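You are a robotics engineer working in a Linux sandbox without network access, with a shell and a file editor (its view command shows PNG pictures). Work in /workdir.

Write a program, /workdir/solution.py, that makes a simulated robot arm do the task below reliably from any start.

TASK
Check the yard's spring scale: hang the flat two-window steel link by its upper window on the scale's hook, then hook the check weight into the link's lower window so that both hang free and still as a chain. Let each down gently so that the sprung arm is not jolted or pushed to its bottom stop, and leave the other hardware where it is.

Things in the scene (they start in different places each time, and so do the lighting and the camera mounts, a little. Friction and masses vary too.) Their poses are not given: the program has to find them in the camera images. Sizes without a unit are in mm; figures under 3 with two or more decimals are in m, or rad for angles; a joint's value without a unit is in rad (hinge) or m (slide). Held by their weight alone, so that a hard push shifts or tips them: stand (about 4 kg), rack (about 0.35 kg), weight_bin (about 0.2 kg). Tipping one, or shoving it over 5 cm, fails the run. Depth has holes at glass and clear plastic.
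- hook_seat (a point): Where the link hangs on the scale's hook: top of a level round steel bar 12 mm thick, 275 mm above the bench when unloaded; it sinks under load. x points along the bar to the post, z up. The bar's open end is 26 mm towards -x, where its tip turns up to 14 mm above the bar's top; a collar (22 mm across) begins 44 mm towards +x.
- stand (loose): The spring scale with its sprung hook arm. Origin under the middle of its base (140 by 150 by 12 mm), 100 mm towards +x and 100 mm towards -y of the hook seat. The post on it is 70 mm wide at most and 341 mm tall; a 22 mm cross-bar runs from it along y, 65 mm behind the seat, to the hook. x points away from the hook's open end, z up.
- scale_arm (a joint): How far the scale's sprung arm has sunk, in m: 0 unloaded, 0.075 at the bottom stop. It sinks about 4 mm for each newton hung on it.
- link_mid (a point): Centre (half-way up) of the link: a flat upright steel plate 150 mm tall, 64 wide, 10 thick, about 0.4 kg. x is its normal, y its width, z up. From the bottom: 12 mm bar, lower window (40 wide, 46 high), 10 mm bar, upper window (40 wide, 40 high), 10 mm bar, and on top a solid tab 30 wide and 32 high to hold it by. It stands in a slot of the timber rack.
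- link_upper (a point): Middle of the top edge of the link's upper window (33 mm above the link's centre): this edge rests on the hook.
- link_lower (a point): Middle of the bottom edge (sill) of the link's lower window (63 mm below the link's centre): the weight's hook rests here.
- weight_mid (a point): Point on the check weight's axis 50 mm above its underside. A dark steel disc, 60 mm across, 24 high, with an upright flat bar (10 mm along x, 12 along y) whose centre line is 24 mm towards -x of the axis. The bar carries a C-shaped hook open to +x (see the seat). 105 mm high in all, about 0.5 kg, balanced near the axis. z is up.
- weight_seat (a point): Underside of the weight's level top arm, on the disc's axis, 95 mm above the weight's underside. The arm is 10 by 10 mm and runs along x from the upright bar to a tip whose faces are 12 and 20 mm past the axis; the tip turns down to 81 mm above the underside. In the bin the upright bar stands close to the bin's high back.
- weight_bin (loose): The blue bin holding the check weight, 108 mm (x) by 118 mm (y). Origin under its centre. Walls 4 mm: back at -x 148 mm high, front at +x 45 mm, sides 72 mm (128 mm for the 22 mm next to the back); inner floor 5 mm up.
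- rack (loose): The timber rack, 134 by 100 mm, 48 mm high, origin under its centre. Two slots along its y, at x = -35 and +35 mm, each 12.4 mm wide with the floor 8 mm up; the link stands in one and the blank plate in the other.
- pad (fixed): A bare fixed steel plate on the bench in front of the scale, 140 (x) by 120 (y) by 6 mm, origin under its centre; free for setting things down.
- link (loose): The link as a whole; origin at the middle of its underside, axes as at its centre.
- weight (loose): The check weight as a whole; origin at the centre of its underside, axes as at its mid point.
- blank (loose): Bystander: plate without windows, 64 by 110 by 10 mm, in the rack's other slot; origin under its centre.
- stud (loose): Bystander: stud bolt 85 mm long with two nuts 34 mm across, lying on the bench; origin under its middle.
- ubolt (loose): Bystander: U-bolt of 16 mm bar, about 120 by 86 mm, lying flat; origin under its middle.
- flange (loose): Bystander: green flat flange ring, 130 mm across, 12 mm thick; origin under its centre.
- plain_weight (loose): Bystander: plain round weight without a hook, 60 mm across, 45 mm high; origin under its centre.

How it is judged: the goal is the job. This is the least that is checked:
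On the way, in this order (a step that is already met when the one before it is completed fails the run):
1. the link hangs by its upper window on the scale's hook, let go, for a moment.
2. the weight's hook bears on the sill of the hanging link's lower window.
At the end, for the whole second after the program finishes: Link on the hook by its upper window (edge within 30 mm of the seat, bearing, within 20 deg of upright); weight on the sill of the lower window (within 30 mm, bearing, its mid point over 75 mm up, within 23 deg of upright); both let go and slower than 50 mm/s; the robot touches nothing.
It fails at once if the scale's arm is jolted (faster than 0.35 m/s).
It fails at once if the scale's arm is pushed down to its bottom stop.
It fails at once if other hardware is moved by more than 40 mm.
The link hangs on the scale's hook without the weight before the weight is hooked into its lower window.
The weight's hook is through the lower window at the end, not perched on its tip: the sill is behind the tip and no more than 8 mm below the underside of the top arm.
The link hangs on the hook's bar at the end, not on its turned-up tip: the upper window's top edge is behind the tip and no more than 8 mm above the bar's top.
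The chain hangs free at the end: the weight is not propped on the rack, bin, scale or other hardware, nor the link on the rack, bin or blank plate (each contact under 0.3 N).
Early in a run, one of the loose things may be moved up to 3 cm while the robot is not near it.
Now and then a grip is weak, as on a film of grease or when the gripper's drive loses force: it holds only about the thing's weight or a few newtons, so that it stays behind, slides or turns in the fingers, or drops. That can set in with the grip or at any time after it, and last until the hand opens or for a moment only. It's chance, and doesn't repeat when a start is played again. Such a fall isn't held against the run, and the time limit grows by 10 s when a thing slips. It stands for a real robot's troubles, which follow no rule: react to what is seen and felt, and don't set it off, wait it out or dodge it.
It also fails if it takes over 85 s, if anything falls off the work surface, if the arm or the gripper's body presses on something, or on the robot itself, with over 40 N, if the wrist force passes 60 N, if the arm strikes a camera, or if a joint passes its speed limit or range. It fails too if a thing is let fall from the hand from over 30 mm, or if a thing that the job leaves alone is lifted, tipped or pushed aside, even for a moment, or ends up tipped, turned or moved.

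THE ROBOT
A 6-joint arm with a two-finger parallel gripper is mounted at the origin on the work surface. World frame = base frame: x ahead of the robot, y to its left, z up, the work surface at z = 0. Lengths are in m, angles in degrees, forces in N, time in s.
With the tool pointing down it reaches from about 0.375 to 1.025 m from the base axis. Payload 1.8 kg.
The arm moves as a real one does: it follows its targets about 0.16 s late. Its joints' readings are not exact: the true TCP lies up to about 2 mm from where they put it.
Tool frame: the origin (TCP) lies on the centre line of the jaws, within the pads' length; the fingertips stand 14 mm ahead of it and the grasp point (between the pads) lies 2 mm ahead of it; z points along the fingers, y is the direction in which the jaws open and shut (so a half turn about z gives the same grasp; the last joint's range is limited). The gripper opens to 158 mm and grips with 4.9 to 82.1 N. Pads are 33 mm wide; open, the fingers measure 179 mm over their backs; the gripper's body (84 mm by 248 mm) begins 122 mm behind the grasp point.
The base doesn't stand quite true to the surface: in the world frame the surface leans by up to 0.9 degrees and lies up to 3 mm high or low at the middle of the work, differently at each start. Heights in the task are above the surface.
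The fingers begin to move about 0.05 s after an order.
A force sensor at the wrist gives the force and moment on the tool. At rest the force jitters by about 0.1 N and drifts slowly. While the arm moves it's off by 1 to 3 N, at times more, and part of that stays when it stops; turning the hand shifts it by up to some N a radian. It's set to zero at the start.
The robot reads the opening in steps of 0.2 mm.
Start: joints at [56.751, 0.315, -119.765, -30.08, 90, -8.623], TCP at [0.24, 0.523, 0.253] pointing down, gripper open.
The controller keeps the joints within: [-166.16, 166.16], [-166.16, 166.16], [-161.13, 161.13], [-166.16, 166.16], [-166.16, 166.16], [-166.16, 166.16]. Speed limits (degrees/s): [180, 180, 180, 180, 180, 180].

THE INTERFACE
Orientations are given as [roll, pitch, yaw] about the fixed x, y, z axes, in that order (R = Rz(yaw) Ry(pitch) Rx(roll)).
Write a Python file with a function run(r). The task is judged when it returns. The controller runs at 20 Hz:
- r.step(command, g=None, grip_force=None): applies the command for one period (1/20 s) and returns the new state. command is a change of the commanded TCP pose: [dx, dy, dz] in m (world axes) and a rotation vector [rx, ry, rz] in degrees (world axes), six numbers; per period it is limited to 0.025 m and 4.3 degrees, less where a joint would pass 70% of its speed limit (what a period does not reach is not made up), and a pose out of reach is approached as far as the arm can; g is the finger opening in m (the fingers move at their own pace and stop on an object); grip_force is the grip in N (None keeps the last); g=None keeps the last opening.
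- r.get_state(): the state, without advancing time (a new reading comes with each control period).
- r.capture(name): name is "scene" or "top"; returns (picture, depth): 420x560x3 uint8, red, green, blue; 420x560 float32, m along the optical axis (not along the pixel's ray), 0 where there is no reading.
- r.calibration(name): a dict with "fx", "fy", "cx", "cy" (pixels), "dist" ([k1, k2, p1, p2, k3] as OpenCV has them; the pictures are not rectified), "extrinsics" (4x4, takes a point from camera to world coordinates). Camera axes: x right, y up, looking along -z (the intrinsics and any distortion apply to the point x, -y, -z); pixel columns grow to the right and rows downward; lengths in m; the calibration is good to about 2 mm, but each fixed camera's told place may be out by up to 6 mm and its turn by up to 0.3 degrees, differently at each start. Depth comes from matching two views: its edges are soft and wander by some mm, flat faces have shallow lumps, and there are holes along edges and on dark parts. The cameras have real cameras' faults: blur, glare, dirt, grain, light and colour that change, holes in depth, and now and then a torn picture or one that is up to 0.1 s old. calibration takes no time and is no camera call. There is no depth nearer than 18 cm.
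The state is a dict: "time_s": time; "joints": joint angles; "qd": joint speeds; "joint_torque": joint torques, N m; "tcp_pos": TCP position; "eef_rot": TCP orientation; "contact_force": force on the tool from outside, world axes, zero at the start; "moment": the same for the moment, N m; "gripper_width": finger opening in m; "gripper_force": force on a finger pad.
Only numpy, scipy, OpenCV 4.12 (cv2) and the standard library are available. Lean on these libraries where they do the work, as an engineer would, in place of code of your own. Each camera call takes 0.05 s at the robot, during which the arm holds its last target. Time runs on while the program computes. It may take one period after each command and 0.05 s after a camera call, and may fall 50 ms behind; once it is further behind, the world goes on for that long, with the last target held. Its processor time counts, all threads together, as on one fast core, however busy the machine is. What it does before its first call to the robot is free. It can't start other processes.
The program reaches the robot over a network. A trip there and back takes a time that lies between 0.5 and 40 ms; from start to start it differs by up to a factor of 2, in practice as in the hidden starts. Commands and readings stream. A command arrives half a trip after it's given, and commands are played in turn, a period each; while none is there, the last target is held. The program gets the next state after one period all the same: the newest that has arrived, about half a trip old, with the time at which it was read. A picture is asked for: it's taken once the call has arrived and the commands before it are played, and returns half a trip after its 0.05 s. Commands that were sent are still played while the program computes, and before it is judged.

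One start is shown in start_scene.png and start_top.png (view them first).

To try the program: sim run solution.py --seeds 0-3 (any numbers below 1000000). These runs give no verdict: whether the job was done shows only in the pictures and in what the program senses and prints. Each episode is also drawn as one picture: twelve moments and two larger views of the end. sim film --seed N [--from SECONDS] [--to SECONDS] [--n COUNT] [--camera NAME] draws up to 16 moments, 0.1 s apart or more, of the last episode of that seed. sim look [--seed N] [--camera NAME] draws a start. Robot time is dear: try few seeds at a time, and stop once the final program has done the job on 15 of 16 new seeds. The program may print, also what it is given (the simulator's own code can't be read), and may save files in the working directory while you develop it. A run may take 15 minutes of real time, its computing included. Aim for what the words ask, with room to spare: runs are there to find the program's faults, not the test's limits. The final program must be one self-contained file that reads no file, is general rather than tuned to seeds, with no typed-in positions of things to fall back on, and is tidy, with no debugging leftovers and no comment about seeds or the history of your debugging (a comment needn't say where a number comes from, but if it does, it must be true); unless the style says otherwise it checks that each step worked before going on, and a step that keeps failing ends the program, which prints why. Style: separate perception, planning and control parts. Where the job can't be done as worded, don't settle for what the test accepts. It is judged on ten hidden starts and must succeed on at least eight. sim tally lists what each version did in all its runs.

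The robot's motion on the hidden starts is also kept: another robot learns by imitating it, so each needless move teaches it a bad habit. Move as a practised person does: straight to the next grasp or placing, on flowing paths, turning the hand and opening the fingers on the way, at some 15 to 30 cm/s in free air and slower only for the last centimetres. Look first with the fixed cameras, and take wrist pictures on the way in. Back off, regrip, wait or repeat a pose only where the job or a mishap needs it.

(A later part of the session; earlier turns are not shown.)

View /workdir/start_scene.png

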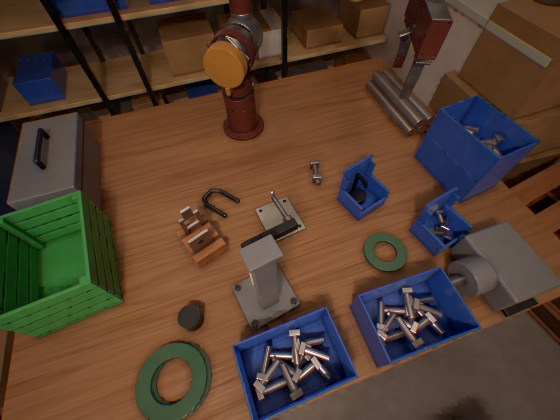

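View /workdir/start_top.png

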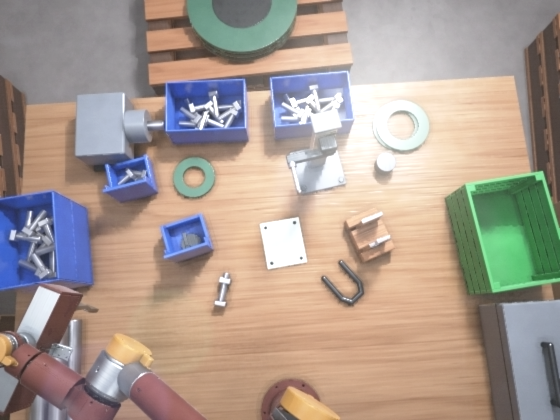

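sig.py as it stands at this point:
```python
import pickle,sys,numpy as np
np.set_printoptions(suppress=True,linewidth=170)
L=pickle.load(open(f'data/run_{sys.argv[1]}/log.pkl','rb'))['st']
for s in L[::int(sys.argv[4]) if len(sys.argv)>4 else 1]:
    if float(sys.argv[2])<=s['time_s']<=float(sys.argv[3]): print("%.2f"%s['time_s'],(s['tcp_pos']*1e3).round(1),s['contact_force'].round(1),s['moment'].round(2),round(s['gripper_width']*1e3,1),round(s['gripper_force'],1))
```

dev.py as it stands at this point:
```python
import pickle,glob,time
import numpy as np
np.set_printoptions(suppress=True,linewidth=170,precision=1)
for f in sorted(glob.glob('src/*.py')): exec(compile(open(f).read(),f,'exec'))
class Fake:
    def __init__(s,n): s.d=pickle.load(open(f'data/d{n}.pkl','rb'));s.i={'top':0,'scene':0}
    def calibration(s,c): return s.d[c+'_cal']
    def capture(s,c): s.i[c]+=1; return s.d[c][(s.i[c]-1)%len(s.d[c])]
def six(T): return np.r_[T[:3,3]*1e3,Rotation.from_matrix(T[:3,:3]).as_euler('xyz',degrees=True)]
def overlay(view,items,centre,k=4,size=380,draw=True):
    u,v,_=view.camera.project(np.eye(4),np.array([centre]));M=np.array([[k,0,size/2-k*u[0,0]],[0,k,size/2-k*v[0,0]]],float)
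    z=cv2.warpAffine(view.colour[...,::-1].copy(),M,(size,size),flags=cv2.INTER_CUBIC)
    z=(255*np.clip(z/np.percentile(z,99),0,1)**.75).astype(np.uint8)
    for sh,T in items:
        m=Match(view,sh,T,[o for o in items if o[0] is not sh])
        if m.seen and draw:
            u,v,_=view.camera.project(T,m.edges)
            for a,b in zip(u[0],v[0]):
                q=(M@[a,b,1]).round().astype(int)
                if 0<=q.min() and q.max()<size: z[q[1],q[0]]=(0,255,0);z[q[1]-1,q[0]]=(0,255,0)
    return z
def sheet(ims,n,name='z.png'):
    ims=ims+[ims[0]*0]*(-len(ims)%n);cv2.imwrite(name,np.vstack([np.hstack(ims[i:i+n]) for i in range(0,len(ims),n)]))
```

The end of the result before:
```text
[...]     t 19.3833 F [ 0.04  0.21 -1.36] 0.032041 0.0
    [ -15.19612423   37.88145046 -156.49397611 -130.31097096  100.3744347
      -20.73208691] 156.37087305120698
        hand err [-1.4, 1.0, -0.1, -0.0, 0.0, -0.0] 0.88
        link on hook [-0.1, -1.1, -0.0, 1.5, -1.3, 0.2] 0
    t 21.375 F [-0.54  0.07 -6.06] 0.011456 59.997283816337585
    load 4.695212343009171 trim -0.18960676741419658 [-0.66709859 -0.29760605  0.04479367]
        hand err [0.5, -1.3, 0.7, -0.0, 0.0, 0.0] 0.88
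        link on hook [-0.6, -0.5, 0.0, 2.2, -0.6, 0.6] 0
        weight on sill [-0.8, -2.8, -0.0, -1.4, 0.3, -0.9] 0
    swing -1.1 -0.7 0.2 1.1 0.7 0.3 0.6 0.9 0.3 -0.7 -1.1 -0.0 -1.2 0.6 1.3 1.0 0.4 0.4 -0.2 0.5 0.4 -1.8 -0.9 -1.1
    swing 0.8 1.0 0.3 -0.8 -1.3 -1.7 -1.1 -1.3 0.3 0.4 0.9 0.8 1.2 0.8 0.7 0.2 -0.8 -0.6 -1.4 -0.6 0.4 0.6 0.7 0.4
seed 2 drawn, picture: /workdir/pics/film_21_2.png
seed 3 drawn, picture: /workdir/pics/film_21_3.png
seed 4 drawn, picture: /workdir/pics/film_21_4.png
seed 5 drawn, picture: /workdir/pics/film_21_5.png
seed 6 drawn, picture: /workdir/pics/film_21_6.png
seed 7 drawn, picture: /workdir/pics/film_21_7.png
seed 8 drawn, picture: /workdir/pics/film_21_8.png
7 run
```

```bash
cd /workdir; python3 sig.py 0.28184 4.2 6; echo; python3 sig.py 0.30439 4 6; echo; python3 sig.py 0.28049 4.1 5.4;echo; python3 sig.py 0.28049 8.0 9.8; sim tally; cat src/b_perc.py | sed -n '150,400p'
```

```text
4.23 [464.4 280.5 145.6] [ 1.1 -0.2 -2.2] [-0.08  0.04 -0.  ] 52.1 0.0
4.28 [464.2 280.4 141.9] [ 0.6 -0.6 -2.1] [-0.08  0.05 -0.  ] 52.1 0.0
4.33 [464.  280.4 139.5] [-0.5 -1.4 -2.9] [-0.09  0.08  0.  ] 52.1 0.0
4.38 [464.6 280.7 138.9] [-0.5 -0.5 -0.7] [-0.07  0.05  0.  ] 51.9 0.1
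4.43 [465.3 281.1 139.2] [-0.2 -0.1 -0.7] [-0.02  0.03 -0.02] 52.1 0.0
4.48 [465.4 281.  139. ] [-0.4 -0.4 -1.2] [-0.1   0.05 -0.01] 52.1 0.0
4.53 [465.3 281.4 139. ] [-1.1  1.  -1.4] [ 0.1   0.13 -0.02] 47.1 0.0
4.58 [465.6 281.3 139.2] [-0.3 -0.2 -0.9] [-0.05  0.06  0.02] 35.6 0.0
4.63 [465.6 281.5 139.2] [-1.1 -0.4 -0.6] [-0.21  0.14  0.01] 29.5 60.0
4.68 [465.6 281.4 139.3] [ 0.1 -0.7 -2. ] [-0.07  0.05  0.01] 29.5 60.0
4.73 [465.7 281.5 139.2] [-0.1  0.1 -1.4] [-0.12  0.09 -0.01] 29.5 60.0
4.78 [465.5 281.5 139.2] [-0.6 -0.5 -1.1] [-0.1  0.1  0. ] 29.5 60.0
4.83 [465.5 281.7 139.2] [-0.1  0.5 -1.5] [ 0.09  0.02 -0.  ] 29.7 29.2
4.88 [465.4 281.7 139.2] [-0.4  0.2 -1.5] [ 0.08  0.03 -0.02] 29.9 20.2
4.93 [464.9 281.5 139.3] [ 0.4  0.8 -4.4] [ 0.21 -0.04  0.  ] 29.9 19.4
4.98 [463.8 280.8 140.7] [-0.8 -0.4 -5.7] [ 0.03  0.09 -0.  ] 29.9 19.3
5.03 [463.7 280.8 145.1] [-0.2 -0.2 -6.3] [0.02 0.11 0.01] 29.9 19.3
5.08 [464.8 281.  151.9] [ 0.6 -1.9 -3.7] [-0.12  0.04 -0.01] 29.9 19.3
5.13 [465.8 281.2 159.4] [ 1.5 -1.1 -3.2] [-0.21 -0.01  0.01] 29.7 19.3
5.18 [465.8 281.3 166.5] [-0.4 -1.8 -3. ] [-0.2   0.01 -0.02] 29.4 19.2
5.23 [465.5 281.3 174. ] [-0.7 -3.4 -1.8] [-0.13  0.09 -0.01] 15.9 0.0

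4.03 [504.5 270.  148.4] [ 0.1 -0.  -1.8] [-0.   -0.03  0.01] 52.1 0.0
4.08 [504.3 270.  145.9] [-0.2  0.7 -1.8] [-0.   -0.04 -0.01] 52.1 0.0
4.12 [504.5 270.1 145. ] [ 0.2  0.2 -1.2] [-0.04 -0.02 -0.02] 52.1 0.0
4.17 [505.2 270.4 145.1] [ 0.2 -0.6 -0.1] [-0.   -0.04 -0.02] 52.1 0.0
4.22 [505.7 270.6 145.4] [0.8 0.4 0.1] [-0.03 -0.05 -0.02] 52.1 0.0
4.28 [505.8 270.6 145.6] [ 0.4  0.3 -0. ] [-0.02 -0.04 -0.  ] 47.1 0.0
4.33 [505.7 270.7 145.5] [ 0.3  0.2 -0.3] [-0.01 -0.03  0.01] 35.6 0.0
4.38 [505.7 270.8 145.4] [ 0.4  0.7 -0.6] [ 0.02 -0.05  0.  ] 29.5 60.0
4.42 [505.7 270.8 145.4] [ 0.3  0.6 -0.6] [ 0.   -0.03 -0.  ] 29.5 60.0
4.47 [505.7 270.8 145.4] [ 0.2  0.6 -0.5] [ 0.01 -0.03  0.01] 29.5 60.0
4.53 [505.7 270.8 145.4] [ 0.2  0.8 -0.4] [ 0.02 -0.01  0.  ] 29.5 60.0
4.58 [505.6 270.9 145.4] [ 0.3  1.1 -0.6] [ 0.12 -0.06 -0.01] 29.7 35.1
4.62 [505.6 270.9 145.4] [ 0.3  0.9 -0.8] [ 0.14 -0.07  0.01] 29.7 31.9
4.67 [505.3 270.7 145.5] [ 1.2  1.3 -3.3] [ 0.13 -0.15 -0.02] 29.7 31.5
4.72 [504.1 269.9 146.7] [ 0.4 -0.3 -5.5] [-0.03  0.   -0.01] 29.7 31.5
4.78 [503.9 269.9 150.9] [ 0.2 -0.5 -4.3] [-0.11  0.02  0.  ] 29.7 31.5
4.83 [505.1 270.4 157.8] [ 1.   0.1 -2. ] [-0.03 -0.01  0.  ] 29.7 31.5
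4.88 [506.6 270.9 165.9] [ 1.5  2.1 -0.9] [-0.04 -0.09  0.  ] 29.5 31.5
4.92 [507.1 271.2 173.4] [ 0.3  0.9 -2.4] [ 0.01 -0.1   0.  ] 28.5 31.1
4.97 [507.8 271.4 181.7] [-0.1  0.6 -0.3] [ 0.01 -0.07  0.01] 10.9 0.0

4.10 [536.1 296.9 144.4] [-0.4 -0.6 -2.2] [-0.12  0.02 -0.02] 52.1 0.0
4.15 [537.  297.2 144.2] [-0.2 -1.  -1.7] [-0.18  0.   -0.  ] 51.9 0.0
4.20 [537.5 297.6 144.3] [ 0.2 -0.2 -0.6] [-0.05  0.   -0.  ] 52.1 0.0
4.25 [537.3 297.9 144.1] [ 0.5 -2.4 -0.3] [ 0.17 -0.05  0.02] 47.1 1.9
4.30 [537.8 297.8 144.4] [ 0.5 -1.4 -0.1] [-0.25 -0.1  -0.01] 35.6 0.0
4.35 [537.8 297.9 144.4] [ 1.4  0.1 -0.2] [ 0.04 -0.02 -0.03] 29.5 60.0
4.40 [537.6 297.9 144.3] [ 0.3 -0.2 -0.3] [-0.11  0.07 -0.03] 29.5 60.0
4.45 [537.7 297.9 144.3] [ 0.3  0.1 -0.1] [-0.09  0.08 -0.01] 29.5 60.0
4.50 [537.7 297.9 144.3] [ 0.2 -0.1 -0.4] [-0.09  0.06 -0.01] 29.5 60.0
4.55 [537.7 297.9 144.3] [-0.  -0.3 -0.3] [-0.1   0.06 -0.01] 29.5 60.0
4.60 [537.7 297.9 144.3] [ 0.2 -0.2 -0.3] [-0.1   0.06 -0.02] 29.5 60.0
4.65 [537.4 297.8 144.4] [ 2.  1. -4.] [ 0.12 -0.33 -0.02] 29.5 60.0
4.70 [535.7 296.7 145. ] [ 1.3 -0.1 -8.1] [-0.07 -0.63 -0.05] 29.5 60.0
4.75 [535.5 295.7 148.7] [ 1.4 -0.3 -7.9] [-0.47 -0.55 -0.01] 29.5 60.0
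4.80 [536.2 296.6 155.6] [-0.5 -1.1 -8. ] [-0.3  -0.13 -0.  ] 29.5 60.0
4.85 [537.  298.3 164. ] [-2.4  2.5 -5.4] [ 0.12  0.04 -0.03] 29.5 60.0
4.90 [538.  298.2 172.1] [-0.1  2.1 -5.3] [ 0.   -0.1  -0.02] 29.5 60.0
4.95 [538.1 297.2 179.4] [-0.  -0.6 -6.2] [-0.26 -0.14  0.  ] 29.5 60.0
5.00 [537.  297.3 187.1] [-1.1 -0.1 -8. ] [-0.19 -0.03 -0.01] 29.5 60.0
5.05 [535.9 297.7 196.3] [-1.2  2.2 -7.5] [ 0.04  0.16 -0.01] 29.5 60.0
5.10 [536.2 297.1 207.2] [ 0.3  2.4 -5.9] [-0.17  0.03 -0.01] 29.5 60.0
5.15 [536.8 296.9 219.3] [ 3.3 -0.1 -4.6] [-0.27 -0.08 -0.03] 29.5 60.0
5.20 [536.9 297.6 231.8] [ 1.7 -0.6 -4.9] [-0.06 -0.02 -0.02] 29.5 60.0
5.25 [536.8 297.8 244.2] [-0.4  1.3 -3.9] [ 0.05  0.02 -0.02] 29.5 60.0
5.30 [537.1 296.6 256.2] [ 0.9 -1.3 -6. ] [-0.03  0.03 -0.01] 29.5 60.0
5.35 [537.8 294.5 267.9] [ 0.5  2.3 -5.9] [-0.04 -0.01 -0.01] 29.5 60.0
5.40 [538.5 291.7 278.7] [ 0.8  1.4 -4.7] [ 0.05 -0.   -0.  ] 29.5 60.0

8.03 [616.   50.5 313.6] [ 0.8  0.8 -5.1] [-0.05 -0.04  0.  ] 29.5 60.0
8.07 [616.7  50.3 310.3] [ 0.7 -0.4 -6.5] [-0.06  0.08 -0.01] 29.5 60.0
8.12 [618.   49.9 308.7] [ 1.2 -1.1 -5.4] [-0.18 -0.03  0.  ] 29.5 60.0
8.18 [618.9  50.1 307.3] [ 0.7 -0.8 -4.1] [-0.14 -0.08 -0.  ] 29.5 60.0
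8.22 [619.   50.3 305.1] [ 1.2  0.3 -4.8] [-0.02 -0.06 -0.01] 29.5 60.0
8.28 [618.4  50.1 302.1] [ 0.5  0.  -5.2] [-0.14  0.01  0.01] 29.5 60.0
8.32 [618.   50.  299.1] [ 0.7 -0.2 -4.4] [-0.14  0.   -0.  ] 29.5 60.0
8.38 [618.   50.1 296.8] [ 0.2 -0.9 -4.2] [-0.16  0.1   0.  ] 29.5 60.0
8.43 [618.2  50.2 294.8] [ 0.4 -0.6 -3.8] [-0.07  0.12 -0.01] 29.5 60.0
8.47 [618.5  50.2 292.7] [ 0.3 -0.1 -1.9] [-0.08  0.13 -0.02] 29.5 60.0
8.53 [618.5  50.2 290.4] [-0.6 -0.3 -2.2] [-0.06  0.16 -0.01] 29.5 60.0
8.57 [618.5  50.2 288.2] [ 1.2  0.6 -1.5] [-0.05  0.05 -0.02] 29.5 60.0
8.62 [618.5  50.2 286.4] [ 0.9  0.2 -1.7] [-0.04 -0.15 -0.01] 29.5 60.0
8.68 [618.5  50.2 285.4] [ 1.1 -0.2 -1.6] [-0.   -0.14 -0.01] 29.5 60.0
8.72 [618.5  50.2 285. ] [ 0.9 -0.4 -1.2] [-0.03 -0.05 -0.01] 29.5 60.0
8.78 [618.5  50.3 284.9] [ 0.7 -0.6 -0.8] [-0.07  0.01 -0.  ] 29.5 60.0
8.82 [618.5  50.3 284.8] [ 0.2 -0.8 -0.7] [-0.2   0.01 -0.01] 29.5 60.0
8.88 [618.5  50.4 284.6] [ 0.5 -0.6  0.1] [-0.18  0.02 -0.03] 34.4 0.2
8.93 [618.4  50.5 284.2] [ 0.4 -0.6 -0.6] [-0.15  0.   -0.01] 44.8 0.1
8.97 [618.3  50.7 283.9] [ 0.3 -0.7 -0.8] [-0.13 -0.01 -0.01] 49.4 0.1
9.03 [618.2  50.7 283.8] [ 0.  -0.1 -0.6] [-0.08  0.01 -0.01] 51.2 0.3
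9.07 [618.   50.7 283.7] [ 0.7 -0.8  0. ] [-0.14 -0.1  -0.02] 51.7 0.2
9.12 [617.   50.8 283.3] [ 1.7  0.1 -0.5] [-0.09 -0.31 -0.04] 51.9 0.3
9.18 [614.1  51.1 283.6] [ 0.9 -1.  -1.1] [-0.18 -0.12 -0.02] 51.9 0.0
9.22 [609.8  52.1 285.3] [ 1.5 -0.3 -3. ] [-0.11 -0.13 -0.  ] 51.9 0.0
9.28 [604.   52.9 288.1] [ 1.2 -1.1 -1.8] [-0.11 -0.1  -0.01] 51.9 0.0
9.32 [597.1  53.6 291.7] [ 2.   1.  -0.3] [-0.13 -0.05 -0.03] 51.9 0.0
9.38 [589.7  54.5 295.7] [ 1.   1.5 -1.2] [-0.08  0.   -0.01] 52.1 0.0
9.43 [582.4  54.7 299.6] [-1.2  0.6 -1.8] [-0.13  0.04 -0.02] 52.1 0.0
9.47 [575.6  55.  302.8] [-1.  -1.3 -0.5] [-0.12  0.05 -0.03] 52.1 0.0
9.53 [569.4  55.  305.1] [-0.5  1.  -1.6] [ 0.09  0.08 -0.04] 52.1 0.0
9.57 [564.1  52.3 306.5] [-0.9  0.2 -0.8] [ 0.04  0.07 -0.03] 52.1 0.0
9.62 [559.7  47.8 307. ] [ 0.1  0.5 -0.4] [ 0.01  0.08 -0.02] 52.1 0.0
9.68 [556.2  41.8 306.8] [1.1 0.3 0.8] [ 0.01  0.03 -0.03] 52.1 0.0
9.72 [552.9  34.3 305.9] [ 2.8  1.  -0.6] [ 0.    0.01 -0.01] 52.1 0.0
9.78 [549.2  25.2 304.1] [ 1.8 -1.5 -0.5] [-0.01 -0.04 -0.02] 52.1 0.0
version 1, cap.py: 8 runs, on seeds 0-7; peak wrist force 2 N, highest fall 0 mm, largest shift of a thing to be left alone 0 mm
version 2, ex1.py: 1 runs, on seeds 3; peak wrist force 3 N, highest fall 0 mm, largest shift of a thing to be left alone 0 mm
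version 3, ex1.py: 1 runs, on seeds 3; peak wrist force 3 N, highest fall 0 mm, largest shift of a thing to be left alone 0 mm
version 4, ex2.py: 1 runs, on seeds 4; peak wrist force 2 N, highest fall 0 mm, largest shift of a thing to be left alone 0 mm
version 5, trial.py: 2 runs, on seeds 0-1; peak wrist force 9 N, highest fall 0 mm, largest shift of a thing to be left alone 31 mm
version 6, ex3.py: 1 runs, on seeds 2; peak wrist force 3 N, highest fall 0 mm, largest shift of a thing to be left alone 0 mm
version 7, trial.py: 7 runs, on seeds 2-8; peak wrist force 10 N, highest fall 0 mm, largest shift of a thing to be left alone 11 mm
The program as it stands hasn't run.
        merit = score(poses(steps)) - 0.002 * (steps[:, scale > 0] ** 2).sum(1)
        best = steps[np.argsort(-merit)[:count // 8]]
        mean, covariance = best.mean(0), 0.8 * np.cov(best.T) + 0.2 * covariance
    result = poses(mean[None])
    return result[0], float(score(result)[0])


def level(views):
    """Make the cameras agree on the work surface; returns the bench frame in the robot's frame."""
    frames = []
    for view in views:
        points = view.cloud(4)[0]
        points = points[(np.hypot(points[:, 0], points[:, 1]) < 0.9) & (points[:, 0] > 0.3)]
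        rows, plane = np.c_[points[:, :2], np.ones(len(points))], np.zeros(3)
        for band in (0.025, 0.012, 0.006, 0.004, 0.004):
            near = np.abs(rows @ plane - points[:, 2]) < band
            plane = np.linalg.lstsq(rows[near], points[near, 2], rcond=None)[0]
        frames.append(pose(z=plane[2], roll=plane[1], pitch=-plane[0]))
        view.camera.T = inverse(frames[-1]) @ view.camera.T
    bench = np.mean(frames, 0)
    bench[:3, :3] = Rotation.from_matrix(bench[:3, :3]).as_matrix()
    return bench


def clusters(points, least, cell=0.008):
    """Split points into groups that hang together when seen from above."""
    if not len(points):
        return []
    index = ((points[:, :2] - points[:, :2].min(0)) / cell).astype(int)
    grid = np.zeros(index.max(0) + 1, bool)
    grid[tuple(index.T)] = True
    labels = ndimage.label(grid, np.ones((3, 3)))[0][tuple(index.T)]
    return [points[labels == k] for k in np.nonzero(np.bincount(labels) >= least)[0]]


def search(views, shape, groups, anchor, rests, keep=3):
    """Find a shape whose anchor lies at the middle of one of the point groups, in any yaw."""
    sectors = np.array([pose(yaw=a * DEG) for a in range(-30, 330, 6)]).reshape(6, 10, 4, 4)
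    guesses = []
    for group in groups:
        for rest in rests:
            for stack in sectors @ rest:
                stack[:, :2, 3] += group[:, :2].mean(0) - (stack @ np.r_[anchor, 1])[:, :2]
                match = Match(views[0], shape, stack[5], limit=150)
                if match.seen:
                    scores = match.depth_score(stack, 0.012)
                    guesses.append((scores.max(), stack[scores.argmax()]))
    guesses.sort(key=lambda guess: -guess[0])
    found = [(None, 0.0)]
    for _, T in guesses[:keep]:
        T = fit(views, shape, T, [7, 7, 0, 0, 0, 7], pivot=anchor, rounds=4, edges=False)[0]
        found.append(fit(views, shape, T, [2.5, 2.5, 0, 0, 0, 2], pivot=anchor))
    return max(found, key=lambda f: f[1])


def follow(views, shape, T, others, pivot=(0, 0, 0)):
    """Find a standing thing again, which may have been moved by a few centimetres."""
    fine = [2.5, 2.5, 0, 0, 0, 1.5]
    near = fit(views, shape, T, fine, others, pivot)
    far = fit(views, shape, T, [17, 17, 0, 0, 0, 7], others, pivot, rounds=6, edges=False)[0]
    if np.abs(apply(far, shape.corners) - apply(near[0], shape.corners)).max() < 4 * MM:
        return near
    return max(near, fit(views, shape, far, fine, others, pivot), key=lambda f: f[1])


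class Perception:
    """Keeps the poses of all things, in `at`, up to date from the two fixed cameras."""

    def __init__(self, robot):
        self.top, self.side = Camera(robot, "top"), Camera(robot, "scene")
        self.at = {}

    def around(self, *shapes):
        return [(shape, self.at[shape]) for shape in shapes]

    def survey(self):
        """Find everything; returns the bench frame in the robot's frame."""
        views = self.first_views = [self.top.look(), self.side.look()]
        bench = level(views)
        points = self._work_area(views[0])[0]
        posts = clusters(points[np.abs(points[:, 2] - 341 * MM) < 8 * MM], 100)
        rough = self._require("scale", search(views[:1], SCALE, posts, np.array([120, -100, 66]) * MM,
                                              [pose(z=SEAT_HEIGHT)]))
        seat = self._require("scale", follow(views[1:], SCALE, rough, (), (0.08, -0.07, 0)))
        self.at[STAND] = self.at[HOOK] = seat
        middle = (0.06, -0.05, 0)
        disagreement = apply(seat, middle) - apply(rough, middle)
        self.top.T = shifted(self.top.T, disagreement)

        points, colours = self._work_area(views[0])
        blue = colours[:, 2] > 1.35 * colours[:, 0] + 5
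        tall = np.abs(points[:, 2] - 148 * MM) < 20 * MM
        rack = self._require("rack", search(views, FULL_RACK, clusters(points[tall & ~blue], 8),
                                            np.array([35, 0, 158]) * MM, [np.eye(4)]))
        self._place_rack(views, rack)
        self._place_bin(views, self._find_bin(views, points[blue & (points[:, 2] > 25 * MM)]))
        self._find_pad(views, points, colours)
        return bench @ pose(*(-disagreement / 2))

    @staticmethod
    def _work_area(view):
        points, colours = view.cloud()
        inside = (points[:, 0] > 0.28) & (points[:, 0] < 0.87) & (np.abs(points[:, 1]) < 0.46)
        return points[inside], colours[inside]

    @staticmethod
    def _require(name, found, least=0.4):
        trace(name, found)
        if found[1] < least:
            raise Mishap(f"the {name} cannot be made out")
        return found[0]

    def _place_rack(self, views, rack, others=()):
        slots = pose(35 * MM, 0, 8 * MM), pose(-35 * MM, 0, 8 * MM)
        plates = [(LINK, rack @ slots[0]), (BLANK, rack @ slots[1])]
        rack = fit(views, RACK, rack, [1.5, 2.5, 0, 0, 0, 1.5], plates + list(others))[0]
        self.at[RACK], self.at[BLANK] = rack, rack @ slots[1]
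        link = rack @ slots[0]
        if link[:3, 0] @ self.at[STAND][:3, 0] < 0:
            link = link @ pose(yaw=np.pi)
        self.at[LINK] = self._require("link", fit(views, LINK, link, [1, 6, 0, 0, 1.2, 0.7],
                                                  self.around(RACK, BLANK) + list(others)))

    def _find_bin(self, views, blue_points):
        """Of the small blue bins with a high back, the one in which the weight's top arm stands."""
        best, most = (None, 0.0), 0.0
        for group in clusters(blue_points, 150, 0.012):
            high = np.abs(group[:, 2] - 130 * MM) < 25 * MM
            if np.ptp(group[:, :2], axis=0).max() < 0.2 and high.sum() > 15:
                holder, score = search(views, FULL_BIN, [group], (-0.01, 0, 0), [np.eye(4)], keep=2)
                if score > 0.45:
                    arm = fit(views, WEIGHT_ARM, holder @ pose(-15 * MM, 0, 5 * MM), [2, 12, 0, 0, 0, 3],
                              rounds=3, edges=False)[1]
                    if score + arm > most:
                        best, most = (holder, score), score + arm
        return self._require("weight's bin", best)

    def _place_bin(self, views, holder, others=()):
        self.at[BIN] = holder
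        others = self.around(BIN) + list(others)
        rough = fit(views, WEIGHT, holder @ pose(-15 * MM, 0, 5 * MM), [4, 12, 0, 0, 0, 5], others,
                    rounds=4, edges=False)[0]
        self.at[WEIGHT] = self._require("weight", fit(views, WEIGHT, rough, [2.5, 2.5, 0, 0, 0, 5], others))

    def _find_pad(self, views, points, colours):
        """The pad is the grey patch, barely above the bench, in front of the scale."""
        local = apply(inverse(self.at[STAND]), points)
        low = (points[:, 2] < 16 * MM) & (local[:, 0] < 0.02) & (np.hypot(local[:, 0] + 0.14, local[:, 1]) < 0.22)
        warmth = (colours[low, 0] - colours[low, 2]) / (colours[low].sum(1) + 1)
        grey = points[low][warmth < (np.median(warmth) + np.percentile(warmth, 4)) / 2]
        patches = sorted(clusters(grey, 400, 0.005), key=lambda g: -(g[:, 2] - 3 * MM).sum())[:1]
        found = (None, 0.0)
        for patch in patches:
            x, y = np.median(patch[patch[:, 2] > 4 * MM, :2], 0)
            found = fit(views[:1], PAD, pose(x, y), [5, 5, 0, 0, 0, 6])
        self.at[PAD] = self._require("pad", found, 0.3)

    def find_hand(self, view, tool, opening, doubt, others=()):
        """Where the fingers really are; returns the tool's pose and the hand's shapes."""
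        fingers = hand_shape(round(opening / MM))
        others = [(PALM, tool)] + self.around(STAND, HOOK) + list(others)
        seen, score = fit([view], fingers, tool, [doubt] * 3 + [0] * 3, others)
        trace("hand err", (inverse(tool) @ seen, score))
        if score < 0.4:
            seen = tool
        return seen, [(fingers, seen), (PALM, seen)]

    def find_link_in_rack(self, views, hand):
        others = hand + self.around(STAND, HOOK)
        self._place_rack(views, self._require("rack", follow(views, FULL_RACK, self.at[RACK], others)), others)

    def find_weight_in_bin(self, views, hand):
        others = hand + self.around(STAND, HOOK, LINK)
        self._place_bin(views, self._require("bin", follow(views, BIN, self.at[BIN], others)), others)

    def find_empty_scale(self, views, hand):
        found = follow(views, SCALE, self.at[STAND], hand, (0.08, -0.07, 0))
        self.at[STAND] = self.at[HOOK] = self._require("scale", found)

    def find_held(self, views, shape, expected, tool, hand):
        """A thing in the fingers, where it may have slid or turned."""
        pivot = apply(inverse(expected), tool[:3, 3])
        others = hand + self.around(STAND, HOOK) + (self.around(LINK) if shape is WEIGHT else [])
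        near = fit(views, shape, expected, [1.5, 0.7, 1.5, 0.3, 1, 1], others, pivot)
        far = fit(views, shape, expected, [5, 0, 8, 0, 12, 0], others, pivot, rounds=5, edges=False)[0]
        far = fit(views, shape, far, [2, 0.7, 2, 0.3, 2.5, 1], others, pivot)
        trace("held near", (inverse(expected) @ near[0], near[1]))
        trace("held far", (inverse(expected) @ far[0], far[1]))
        self.at[shape] = self._require("thing in the hand", far if far[1] > near[1] + 0.03 else near)

    def find_hanging_link(self, views, others):
        """The sunken hook and the link on it."""
        self.at[HOOK], score = fit(views, HOOK, self.at[HOOK], [0, 0, 6, 0, 0, 0],
                                   others + self.around(STAND, LINK), rounds=5)
        trace("hook", (self.at[HOOK], score))
        link = self.at[LINK]
        link = shifted(link, UP * (self.at[HOOK][2, 3] - (link @ LINK_UPPER)[2, 3]))
        self.at[LINK] = self._require("hanging link", fit(
            views, LINK, link, [3, 2, 0, 2, 1, 3], others + self.around(STAND, HOOK), LINK_UPPER[:3, 3]))
        trace("link on hook", (inverse(self.at[HOOK]) @ self.at[LINK] @ LINK_UPPER, 0))

    def find_hanging_weight(self, views, others):
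        self.at[WEIGHT] = self._require("hanging weight", fit(
            views, WEIGHT, self.at[WEIGHT], [3, 3, 3, 2, 3, 3], others + self.around(STAND, HOOK, LINK),
            WEIGHT_SEAT[:3, 3]))
        trace("weight on sill", (inverse(self.at[LINK] @ LINK_SILL) @ self.at[WEIGHT] @ WEIGHT_SEAT, 0))


def trace(name, found):
    if found[0] is not None:
        print("   ", name, np.r_[found[0][:3, 3] * 1e3, Rotation.from_matrix(found[0][:3, :3]).as_euler("xyz", degrees=True)].round(1).tolist(), round(found[1], 2))
```

```bash
cd /workdir; grep -E "^seed .:|  scale|  rack|bin " o.txt | cut -c1-70 | awk '{printf "%s", ($1=="seed"? "\n" $1 $2 : " | " $1 $2 $3 $4)}'; echo
cat > t4.py <<'E'
from dev import *
from scipy.optimize import minimize
PP=[];S=[]
for n in (0,1,2,3,4,5,7):
    r=Fake('g%d'%n);s=r.d['state'];T=pose(*s['tcp_pos'],*np.radians(s['eef_rot']));v=Camera(r,'scene').look(3)
    S.append((v,T,Match(v,hand_shape(round(s['gripper_width']*1e3)),T,[(PALM,T)],2000),Camera(r,'top').look(3)))
c=pose(.6,0,.35)
D=lambda x:c@pose(*x[:3]*MM,*x[3:]*.1*DEG)@inverse(c)
f=lambda x:-np.mean([m.edge_score(D(x)@T) for v,T,m,_ in S])+1e-4*(x[3:]**2).sum()
o=min((minimize(f,np.random.default_rng(i).normal(size=6)*2,method='Powell') for i in range(12)),key=lambda o:o.fun);print(o.x,o.fun)
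ims=[]
for v,T,m,vt in S:
    T=D(o.x)@T;u,w,z=v.camera.project(T,m.faces);g=(v.depth_at(u,w)-z)[0]*1e3;g=g[abs(g)<20];print(np.percentile(g,[25,50,75]),m.edge_score(T))
    PP.append(apply(inverse(T),v.cloud()[0]))
    if len(ims)<3: ims.append(overlay(v,[(PALM,T)],apply(T,[0,0,-.12]),2.8,500))
P=np.vstack(PP[:4]);P=P[(abs(P[:,0])<.12)&(abs(P[:,1])<.14)&(P[:,2]>-.23)&(P[:,2]<.02)]
for Q in PP:
    k=(abs(Q[:,1])<.1)&(Q[:,2]<-.14)&(Q[:,2]>-.175)&(abs(Q[:,0]-.035)<.02);print('face x',np.median(Q[k,0])*1e3)
for a,b,ra,rb in((0,1,-.1,-.125),(0,2,-.1,-.23),(1,2,-.125,-.23)):
    H=np.histogram2d(P[:,b],P[:,a],250,[[rb,rb+.25],[ra,ra+.25]])[0]
    z=cv2.resize(cv2.cvtColor(np.clip(np.log1p(H)*120,0,255).astype(np.uint8),cv2.COLOR_GRAY2BGR),(500,500));z[::20,::4]=(0,160,0);z[::4,::20]=(0,160,0);z[::100]=(0,0,255);z[:,::100]=(0,0,255);ims.append(z)
sheet(ims,3);pickle.dump(D(o.x),open('data/gcorr.pkl','wb'))
E
OMP_NUM_THREADS=1 python3 t4.py
```

View /workdir/z.png

```text

seed2: | scale[635.1,-3.4,275.0, | scale[627.6,-1.0,275.0, | rack[495.4,286.3,0.0, | weight'sbin[484.8,-264.4, | rack[496.6,287.2,0.0, | scale[641.8,8.6,275.0, | scale[641.9,8.7,275.0, | bin[484.5,-265.4,0.0,
seed3: | scale[598.0,-35.5,275.0, | scale[599.7,-32.7,275.0, | rack[500.6,278.1,-0.0, | weight'sbin[523.3,-294.0, | rack[500.9,278.5,-0.0, | scale[620.5,-41.3,275.0,
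seed4: | scale[607.2,57.3,275.0, | scale[614.0,55.4,275.0, | rack[537.9,267.3,0.0, | weight'sbin[527.3,-284.4, | rack[537.5,267.1,0.0, | scale[615.0,56.6,275.0,
seed5: | scale[645.3,43.9,275.0, | scale[642.9,42.1,275.0, | rack[499.3,298.5,0.0, | weight'sbin[472.9,-252.3, | rack[500.4,297.8,0.0, | scale[642.8,41.6,275.0, | scale[616.3,52.7,275.0, | bin[475.0,-253.5,0.0,
seed6: | scale[628.2,-11.2,275.0, | scale[630.0,-12.0,275.0, | rack[472.4,293.6,0.0, | weight'sbin[522.1,-295.4, | rack[471.8,293.9,0.0, | scale[630.2,-12.2,275.0, | scale[645.9,0.6,275.0, | bin[522.2,-295.5,0.0,
seed7: | scale[644.9,56.6,275.0, | scale[635.7,59.3,275.0, | rack[521.2,-271.2,0.0, | weight'sbin[484.0,275.6, | rack[521.3,-270.6,0.0, | scale[622.0,51.8,275.0, | scale[621.6,52.3,275.0, | bin[483.3,276.7,0.0,
seed8: | scale[600.0,34.5,275.0, | scale[605.1,35.9,275.0, | rack[488.9,256.8,0.0, | weight'sbin[482.8,-278.5, | rack[489.2,256.2,0.0, | scale[621.5,39.1,275.0, | scale[620.7,38.6,275.0, | bin[482.5,-278.2,0.0,
[-3.2  1.6 -5.6 -1.4  0.3  1.2] -0.6707379200686965
[-5.6 -3.3 -0.8] [0.7]
[-4.7 -2.9 -0.5] [0.7]
[-4.7 -2.   0.8] [0.6]
[-5.1 -3.3 -1.2] [0.6]
[-2.8 -2.3 -1.7] [0.7]
[-5.6 -3.1 -2.4] [0.7]
[-4.9 -2.4 -1.3] [0.7]
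face x 28.05349322109063
face x 27.572548022049336
face x 28.109622509894237
face x 27.583313923695062
face x 28.0841376508455
face x 27.480403816506517
face x 27.654849517430968
```

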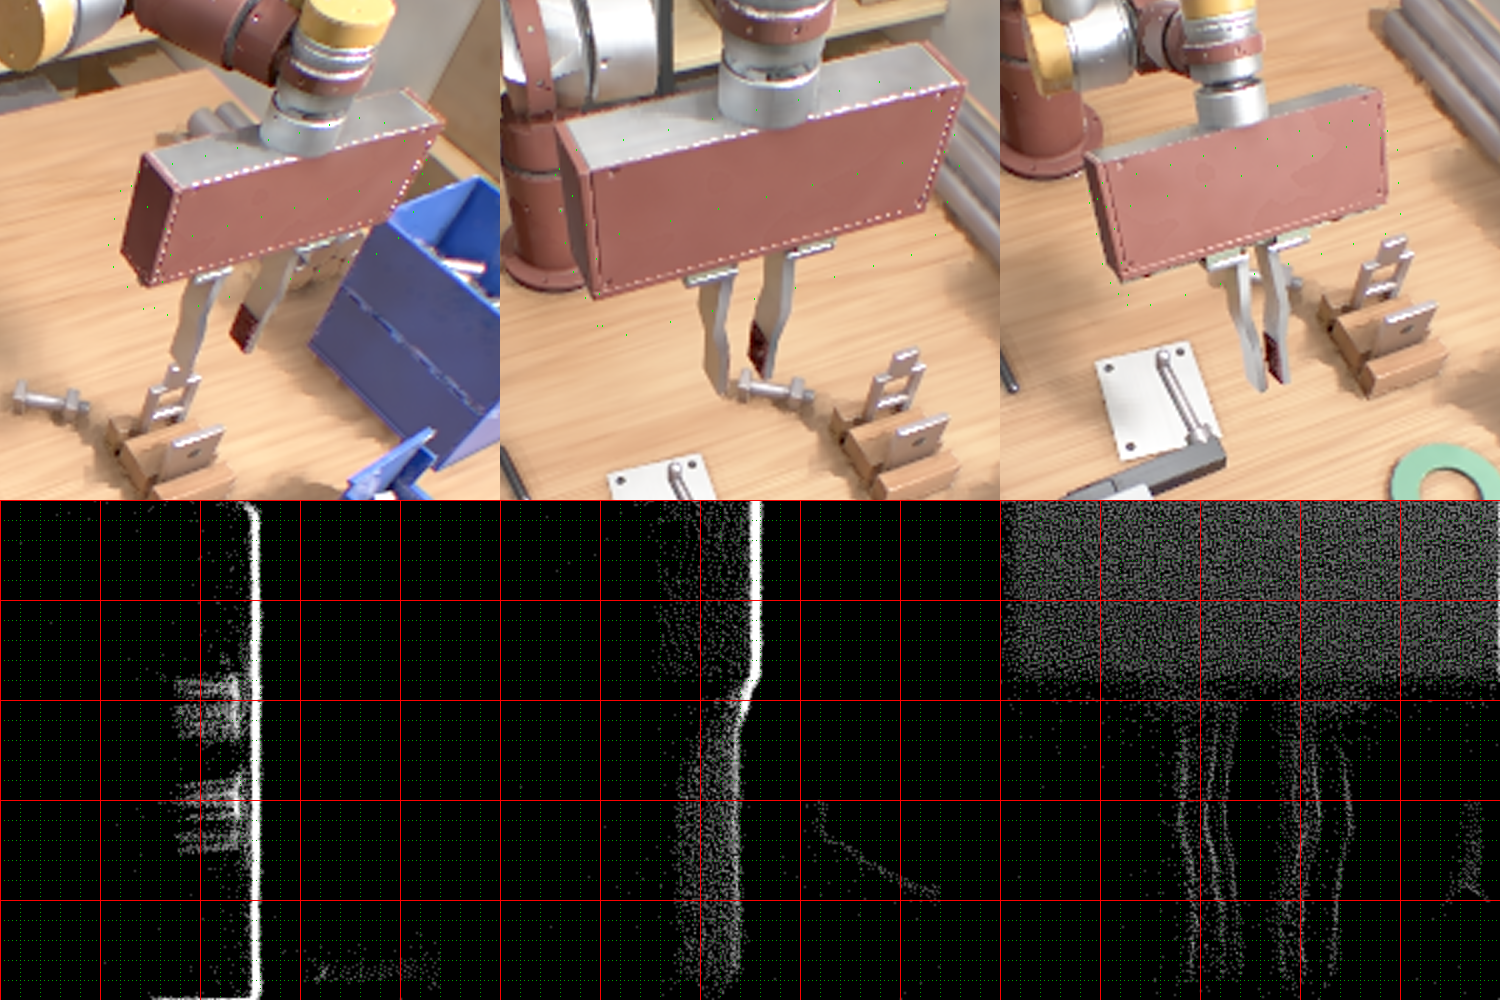

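```bash
cd /workdir; cat >> dev.py <<'E'
def caps(k): return [pickle.load(open(f,'rb')) for f in sorted(glob.glob(f'data/run_{k}/c*.pkl'))]
E
cat > t5.py <<'E'
from dev import *
import sys
ims=[]
for k in sys.argv[1:]:
    C=[c for c in caps(k) if c[0]=='scene']
    a,b=[cv2.cvtColor(c[2][0],cv2.COLOR_RGB2GRAY).astype(float)[140:300,150:420] for c in (C[0],C[-1])]
    a*=130/a.mean();b*=130/b.mean()
    ims.append(cv2.resize(np.clip(np.dstack([a,a,b]),0,255).astype(np.uint8),None,fx=2,fy=2,interpolation=cv2.INTER_CUBIC))
sheet(ims,3)
E
python3 t5.py 0.27722 0.29386 0.27027 0.28049 0.28703 0.25245 0.28412; python3 sig.py 0.27722 4.2 6.5; sim film --seed 0 --from 4.3 --to 6.5 --n 12
```

View /workdir/z.png

```text
4.24 [567.8 240.7 161.1] [ 0.9 -1.6 -0.5] [-0.12 -0.   -0.03] 52.1 0.0
4.29 [567.5 240.5 156.4] [ 0.1 -0.9 -1.4] [-0.12  0.   -0.  ] 52.1 0.0
4.34 [566.9 240.3 152.3] [-0.  -1.5 -2.7] [-0.13  0.02 -0.02] 52.1 0.0
4.39 [566.6 240.1 149.6] [-0.3 -0.6 -2.4] [-0.12  0.03 -0.  ] 52.1 0.0
4.44 [566.7 240.2 148.5] [ 0.3 -1.1 -2. ] [-0.13  0.03  0.02] 52.1 0.0
4.49 [567.3 240.3 148.6] [ 0.5 -0.6 -1.6] [-0.12  0.02 -0.  ] 52.1 0.0
4.54 [567.8 240.4 148.9] [ 0.8 -0.8 -1.2] [-0.12 -0.   -0.01] 47.1 0.0
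4.59 [568.  240.4 149.1] [ 0.6 -1.1 -1.1] [-0.13  0.02 -0.01] 35.6 0.0
4.64 [568.  240.7 149. ] [ 1.1 -0.6 -1.1] [-0.06 -0.01 -0.01] 29.5 60.0
4.69 [567.9 240.7 149. ] [ 0.2 -0.8 -1.3] [-0.01  0.03  0.02] 29.5 60.0
4.74 [568.  240.7 149. ] [ 0.6 -0.6 -0.6] [ 0.01  0.02 -0.  ] 29.5 60.0
4.79 [567.8 240.7 149. ] [ 0.3 -0.5 -0.4] [ 0.01  0.01 -0.  ] 29.5 60.0
4.84 [567.9 240.7 149. ] [ 0.5 -0.2 -0.2] [ 0.06 -0.02 -0.  ] 29.5 60.0
4.89 [567.9 240.7 149. ] [ 0.8 -0.5 -0.3] [ 0.07 -0.03 -0.02] 29.5 60.0
4.94 [567.7 240.9 149. ] [ 1.3 -0.1 -0.4] [ 0.03 -0.13 -0.  ] 29.5 60.0
4.99 [566.2 240.3 149. ] [ 4.   0.1 -5.2] [ 0.12 -0.67 -0.12] 29.5 60.0
5.04 [563.6 237.9 150. ] [ 2.5 -3.3 -9. ] [-0.59 -1.   -0.03] 29.5 60.0
5.09 [562.1 237.4 154.2] [ 0.5 -2.9 -9.7] [-0.56 -0.46  0.  ] 29.5 60.0
5.14 [562.6 238.6 161.7] [-1.8 -2.5 -9.4] [-0.37 -0.32 -0.03] 29.5 60.0
5.19 [563.8 239.8 170.4] [ 0.1 -1.9 -5. ] [ 0.14 -0.05 -0.01] 29.5 60.0
5.24 [564.4 239.3 178.4] [ 1.8 -2.8 -4.3] [-0.14 -0.16 -0.01] 29.5 60.0
5.29 [563.8 238.9 186.2] [ 1.4 -2.7 -6.7] [-0.18 -0.04 -0.  ] 29.5 60.0
5.34 [563.  239.1 195.1] [ 0.2 -1.2 -6.3] [-0.17  0.05  0.  ] 29.5 60.0
5.39 [562.9 239.3 205.8] [-1.2  0.8 -7.5] [-0.02  0.09 -0.02] 29.5 60.0
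5.44 [563.6 239.  217.9] [ 0.1 -1.2 -5. ] [-0.2  -0.03 -0.02] 29.5 60.0
5.49 [564.2 239.2 230.4] [-0.  -2.2 -3.6] [-0.15 -0.05 -0.01] 29.5 60.0
5.54 [564.4 239.6 242.8] [ 0.3 -0.2 -3. ] [-0.07 -0.05 -0.01] 29.5 60.0
5.59 [564.3 239.5 254.9] [-0.8  0.3 -3.6] [-0.08 -0.01 -0.02] 29.5 60.0
5.64 [564.3 239.2 266.6] [-1.3 -0.5 -4.4] [-0.06  0.01 -0.01] 29.5 60.0
5.69 [564.5 238.  277.7] [ 0.5  1.6 -1.9] [ 0.23  0.11 -0.01] 29.5 60.0
5.74 [565.3 234.3 287.4] [ 0.9 -0.9 -2.3] [0.07 0.03 0.  ] 29.5 60.0
5.79 [566.4 229.1 295.7] [ 0.9 -2.  -2.8] [-0.04 -0.02 -0.  ] 29.5 60.0
5.84 [567.3 223.1 302.5] [ 0.8 -0.9 -4.9] [ 0.03  0.03 -0.01] 29.5 60.0
5.89 [568.4 215.9 308.1] [ 0.  -1.3 -2.6] [ 0.08  0.05 -0.  ] 29.5 60.0
5.94 [570.1 207.  312.6] [ 1.6  0.5 -3. ] [ 0.04  0.05 -0.02] 29.5 60.0
5.99 [572.1 196.6 316. ] [ 2.   0.7 -3. ] [-0.01  0.02  0.  ] 29.5 60.0
6.04 [574.2 185.4 318.1] [ 1.8 -0.9 -3.1] [-0.09 -0.02 -0.  ] 29.5 60.0
6.09 [576.2 173.9 319.2] [ 0.9  0.2 -4.5] [-0.11  0.02 -0.01] 29.5 60.0
6.14 [578.4 162.2 320. ] [-1.1 -0.3 -4.8] [-0.1   0.02 -0.01] 29.5 60.0
6.19 [581.  150.4 320.9] [-0.1 -1.8 -4.2] [-0.1  -0.01 -0.03] 29.5 60.0
6.24 [583.5 138.4 321.8] [-0.8 -1.6 -3.6] [-0.13 -0.05 -0.01] 29.5 60.0
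6.29 [585.7 126.5 322.1] [-1.3 -2.7 -3.4] [-0.12 -0.06 -0.  ] 29.5 60.0
6.34 [587.6 114.6 321.9] [-0.8 -1.6 -3.9] [-0.11 -0.03 -0.02] 29.5 60.0
6.39 [589.2 102.6 321.6] [ 0.2 -1.  -5.3] [-0.11 -0.02 -0.01] 29.5 60.0
6.44 [590.8  90.6 321.2] [-0.3 -0.9 -6.1] [-0.13 -0.07 -0.02] 29.5 60.0
6.49 [592.2  78.6 321.1] [-1.6 -0.7 -7.1] [-0.14 -0.   -0.  ] 29.5 60.0
picture: /workdir/pics/part_0_0.png
```

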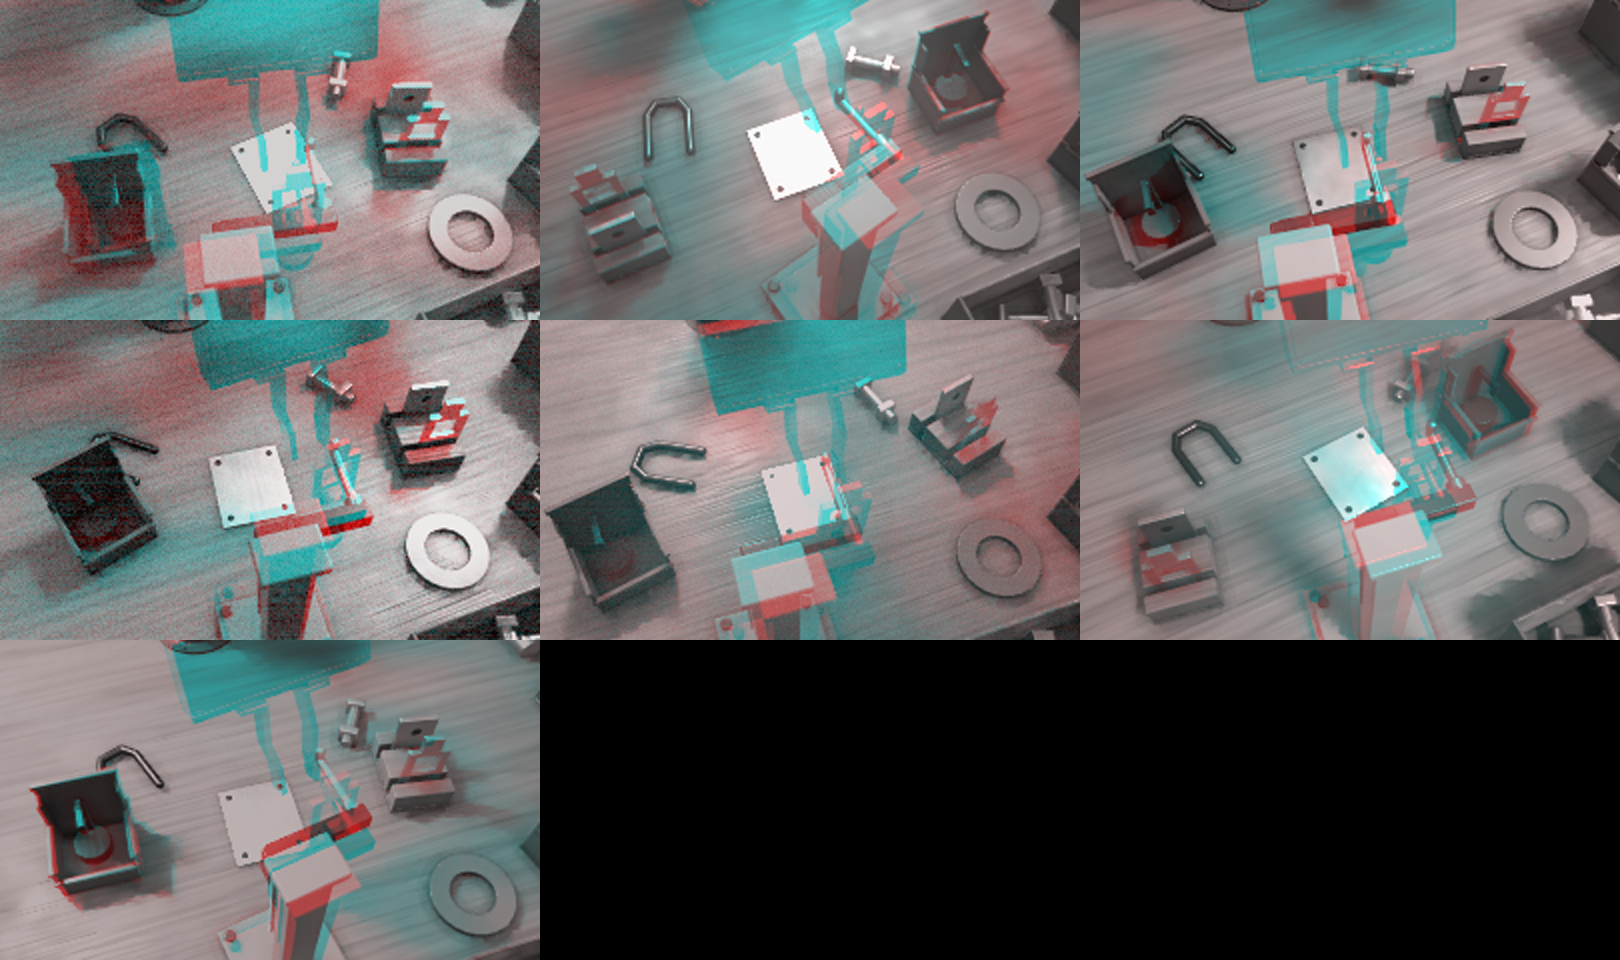

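```bash
cd /workdir; cat > t6.py <<'E'
from dev import *
D=pickle.load(open('data/gcorr.pkl','rb'));S=[]
for n in (0,1,2,3,4,7):
    r=Fake('g%d'%n);s=r.d['state'];S.append((Camera(r,'scene').look(3),D@pose(*s['tcp_pos'],*np.radians(s['eef_rot']))))
for v,T in S[:4]:
    Q=apply(inverse(T),v.cloud()[0])*1e3
    print('top',np.median(Q[(abs(Q[:,0])<15)&(abs(abs(Q[:,1])-80)<30)&(abs(Q[:,2]+238)<15),2]),'end',np.median(abs(Q[(abs(Q[:,0])<15)&(abs(abs(Q[:,1])-124)<10)&(abs(Q[:,2]+190)<30),1])))
p=[-27.5,27.5,-124,124,-236,-141]
sc=lambda p:np.mean([Match(v,Shape([box(*p)],4),T).edge_score(T) for v,T in S])
for k in range(6):
    o=[(sc(p[:k]+[p[k]+d]+p[k+1:]),d) for d in np.arange(-6,6.1,.5)];p[k]+=max(o)[1]
print(p,sc(p))
sheet([overlay(v,[(Shape([box(*p)],3),T),],apply(T,[0,0,-.15]),3,500) for v,T in S],3)
E
OMP_NUM_THREADS=1 python3 t6.py 2>&1 | grep -v -i -E "warn|ret"
```

View /workdir/z.png

```text
top -235.41398829144748 end 126.26721068155419
top -235.4199181655529 end 124.93850222049272
top -234.8590422450531 end 125.76499172939685
top -235.75552921249016 end 122.97203440563902
[np.float64(-22.0), np.float64(28.0), np.float64(-122.5), np.float64(124.5), np.float64(-235.0), np.float64(-137.0)] 0.5663855
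```

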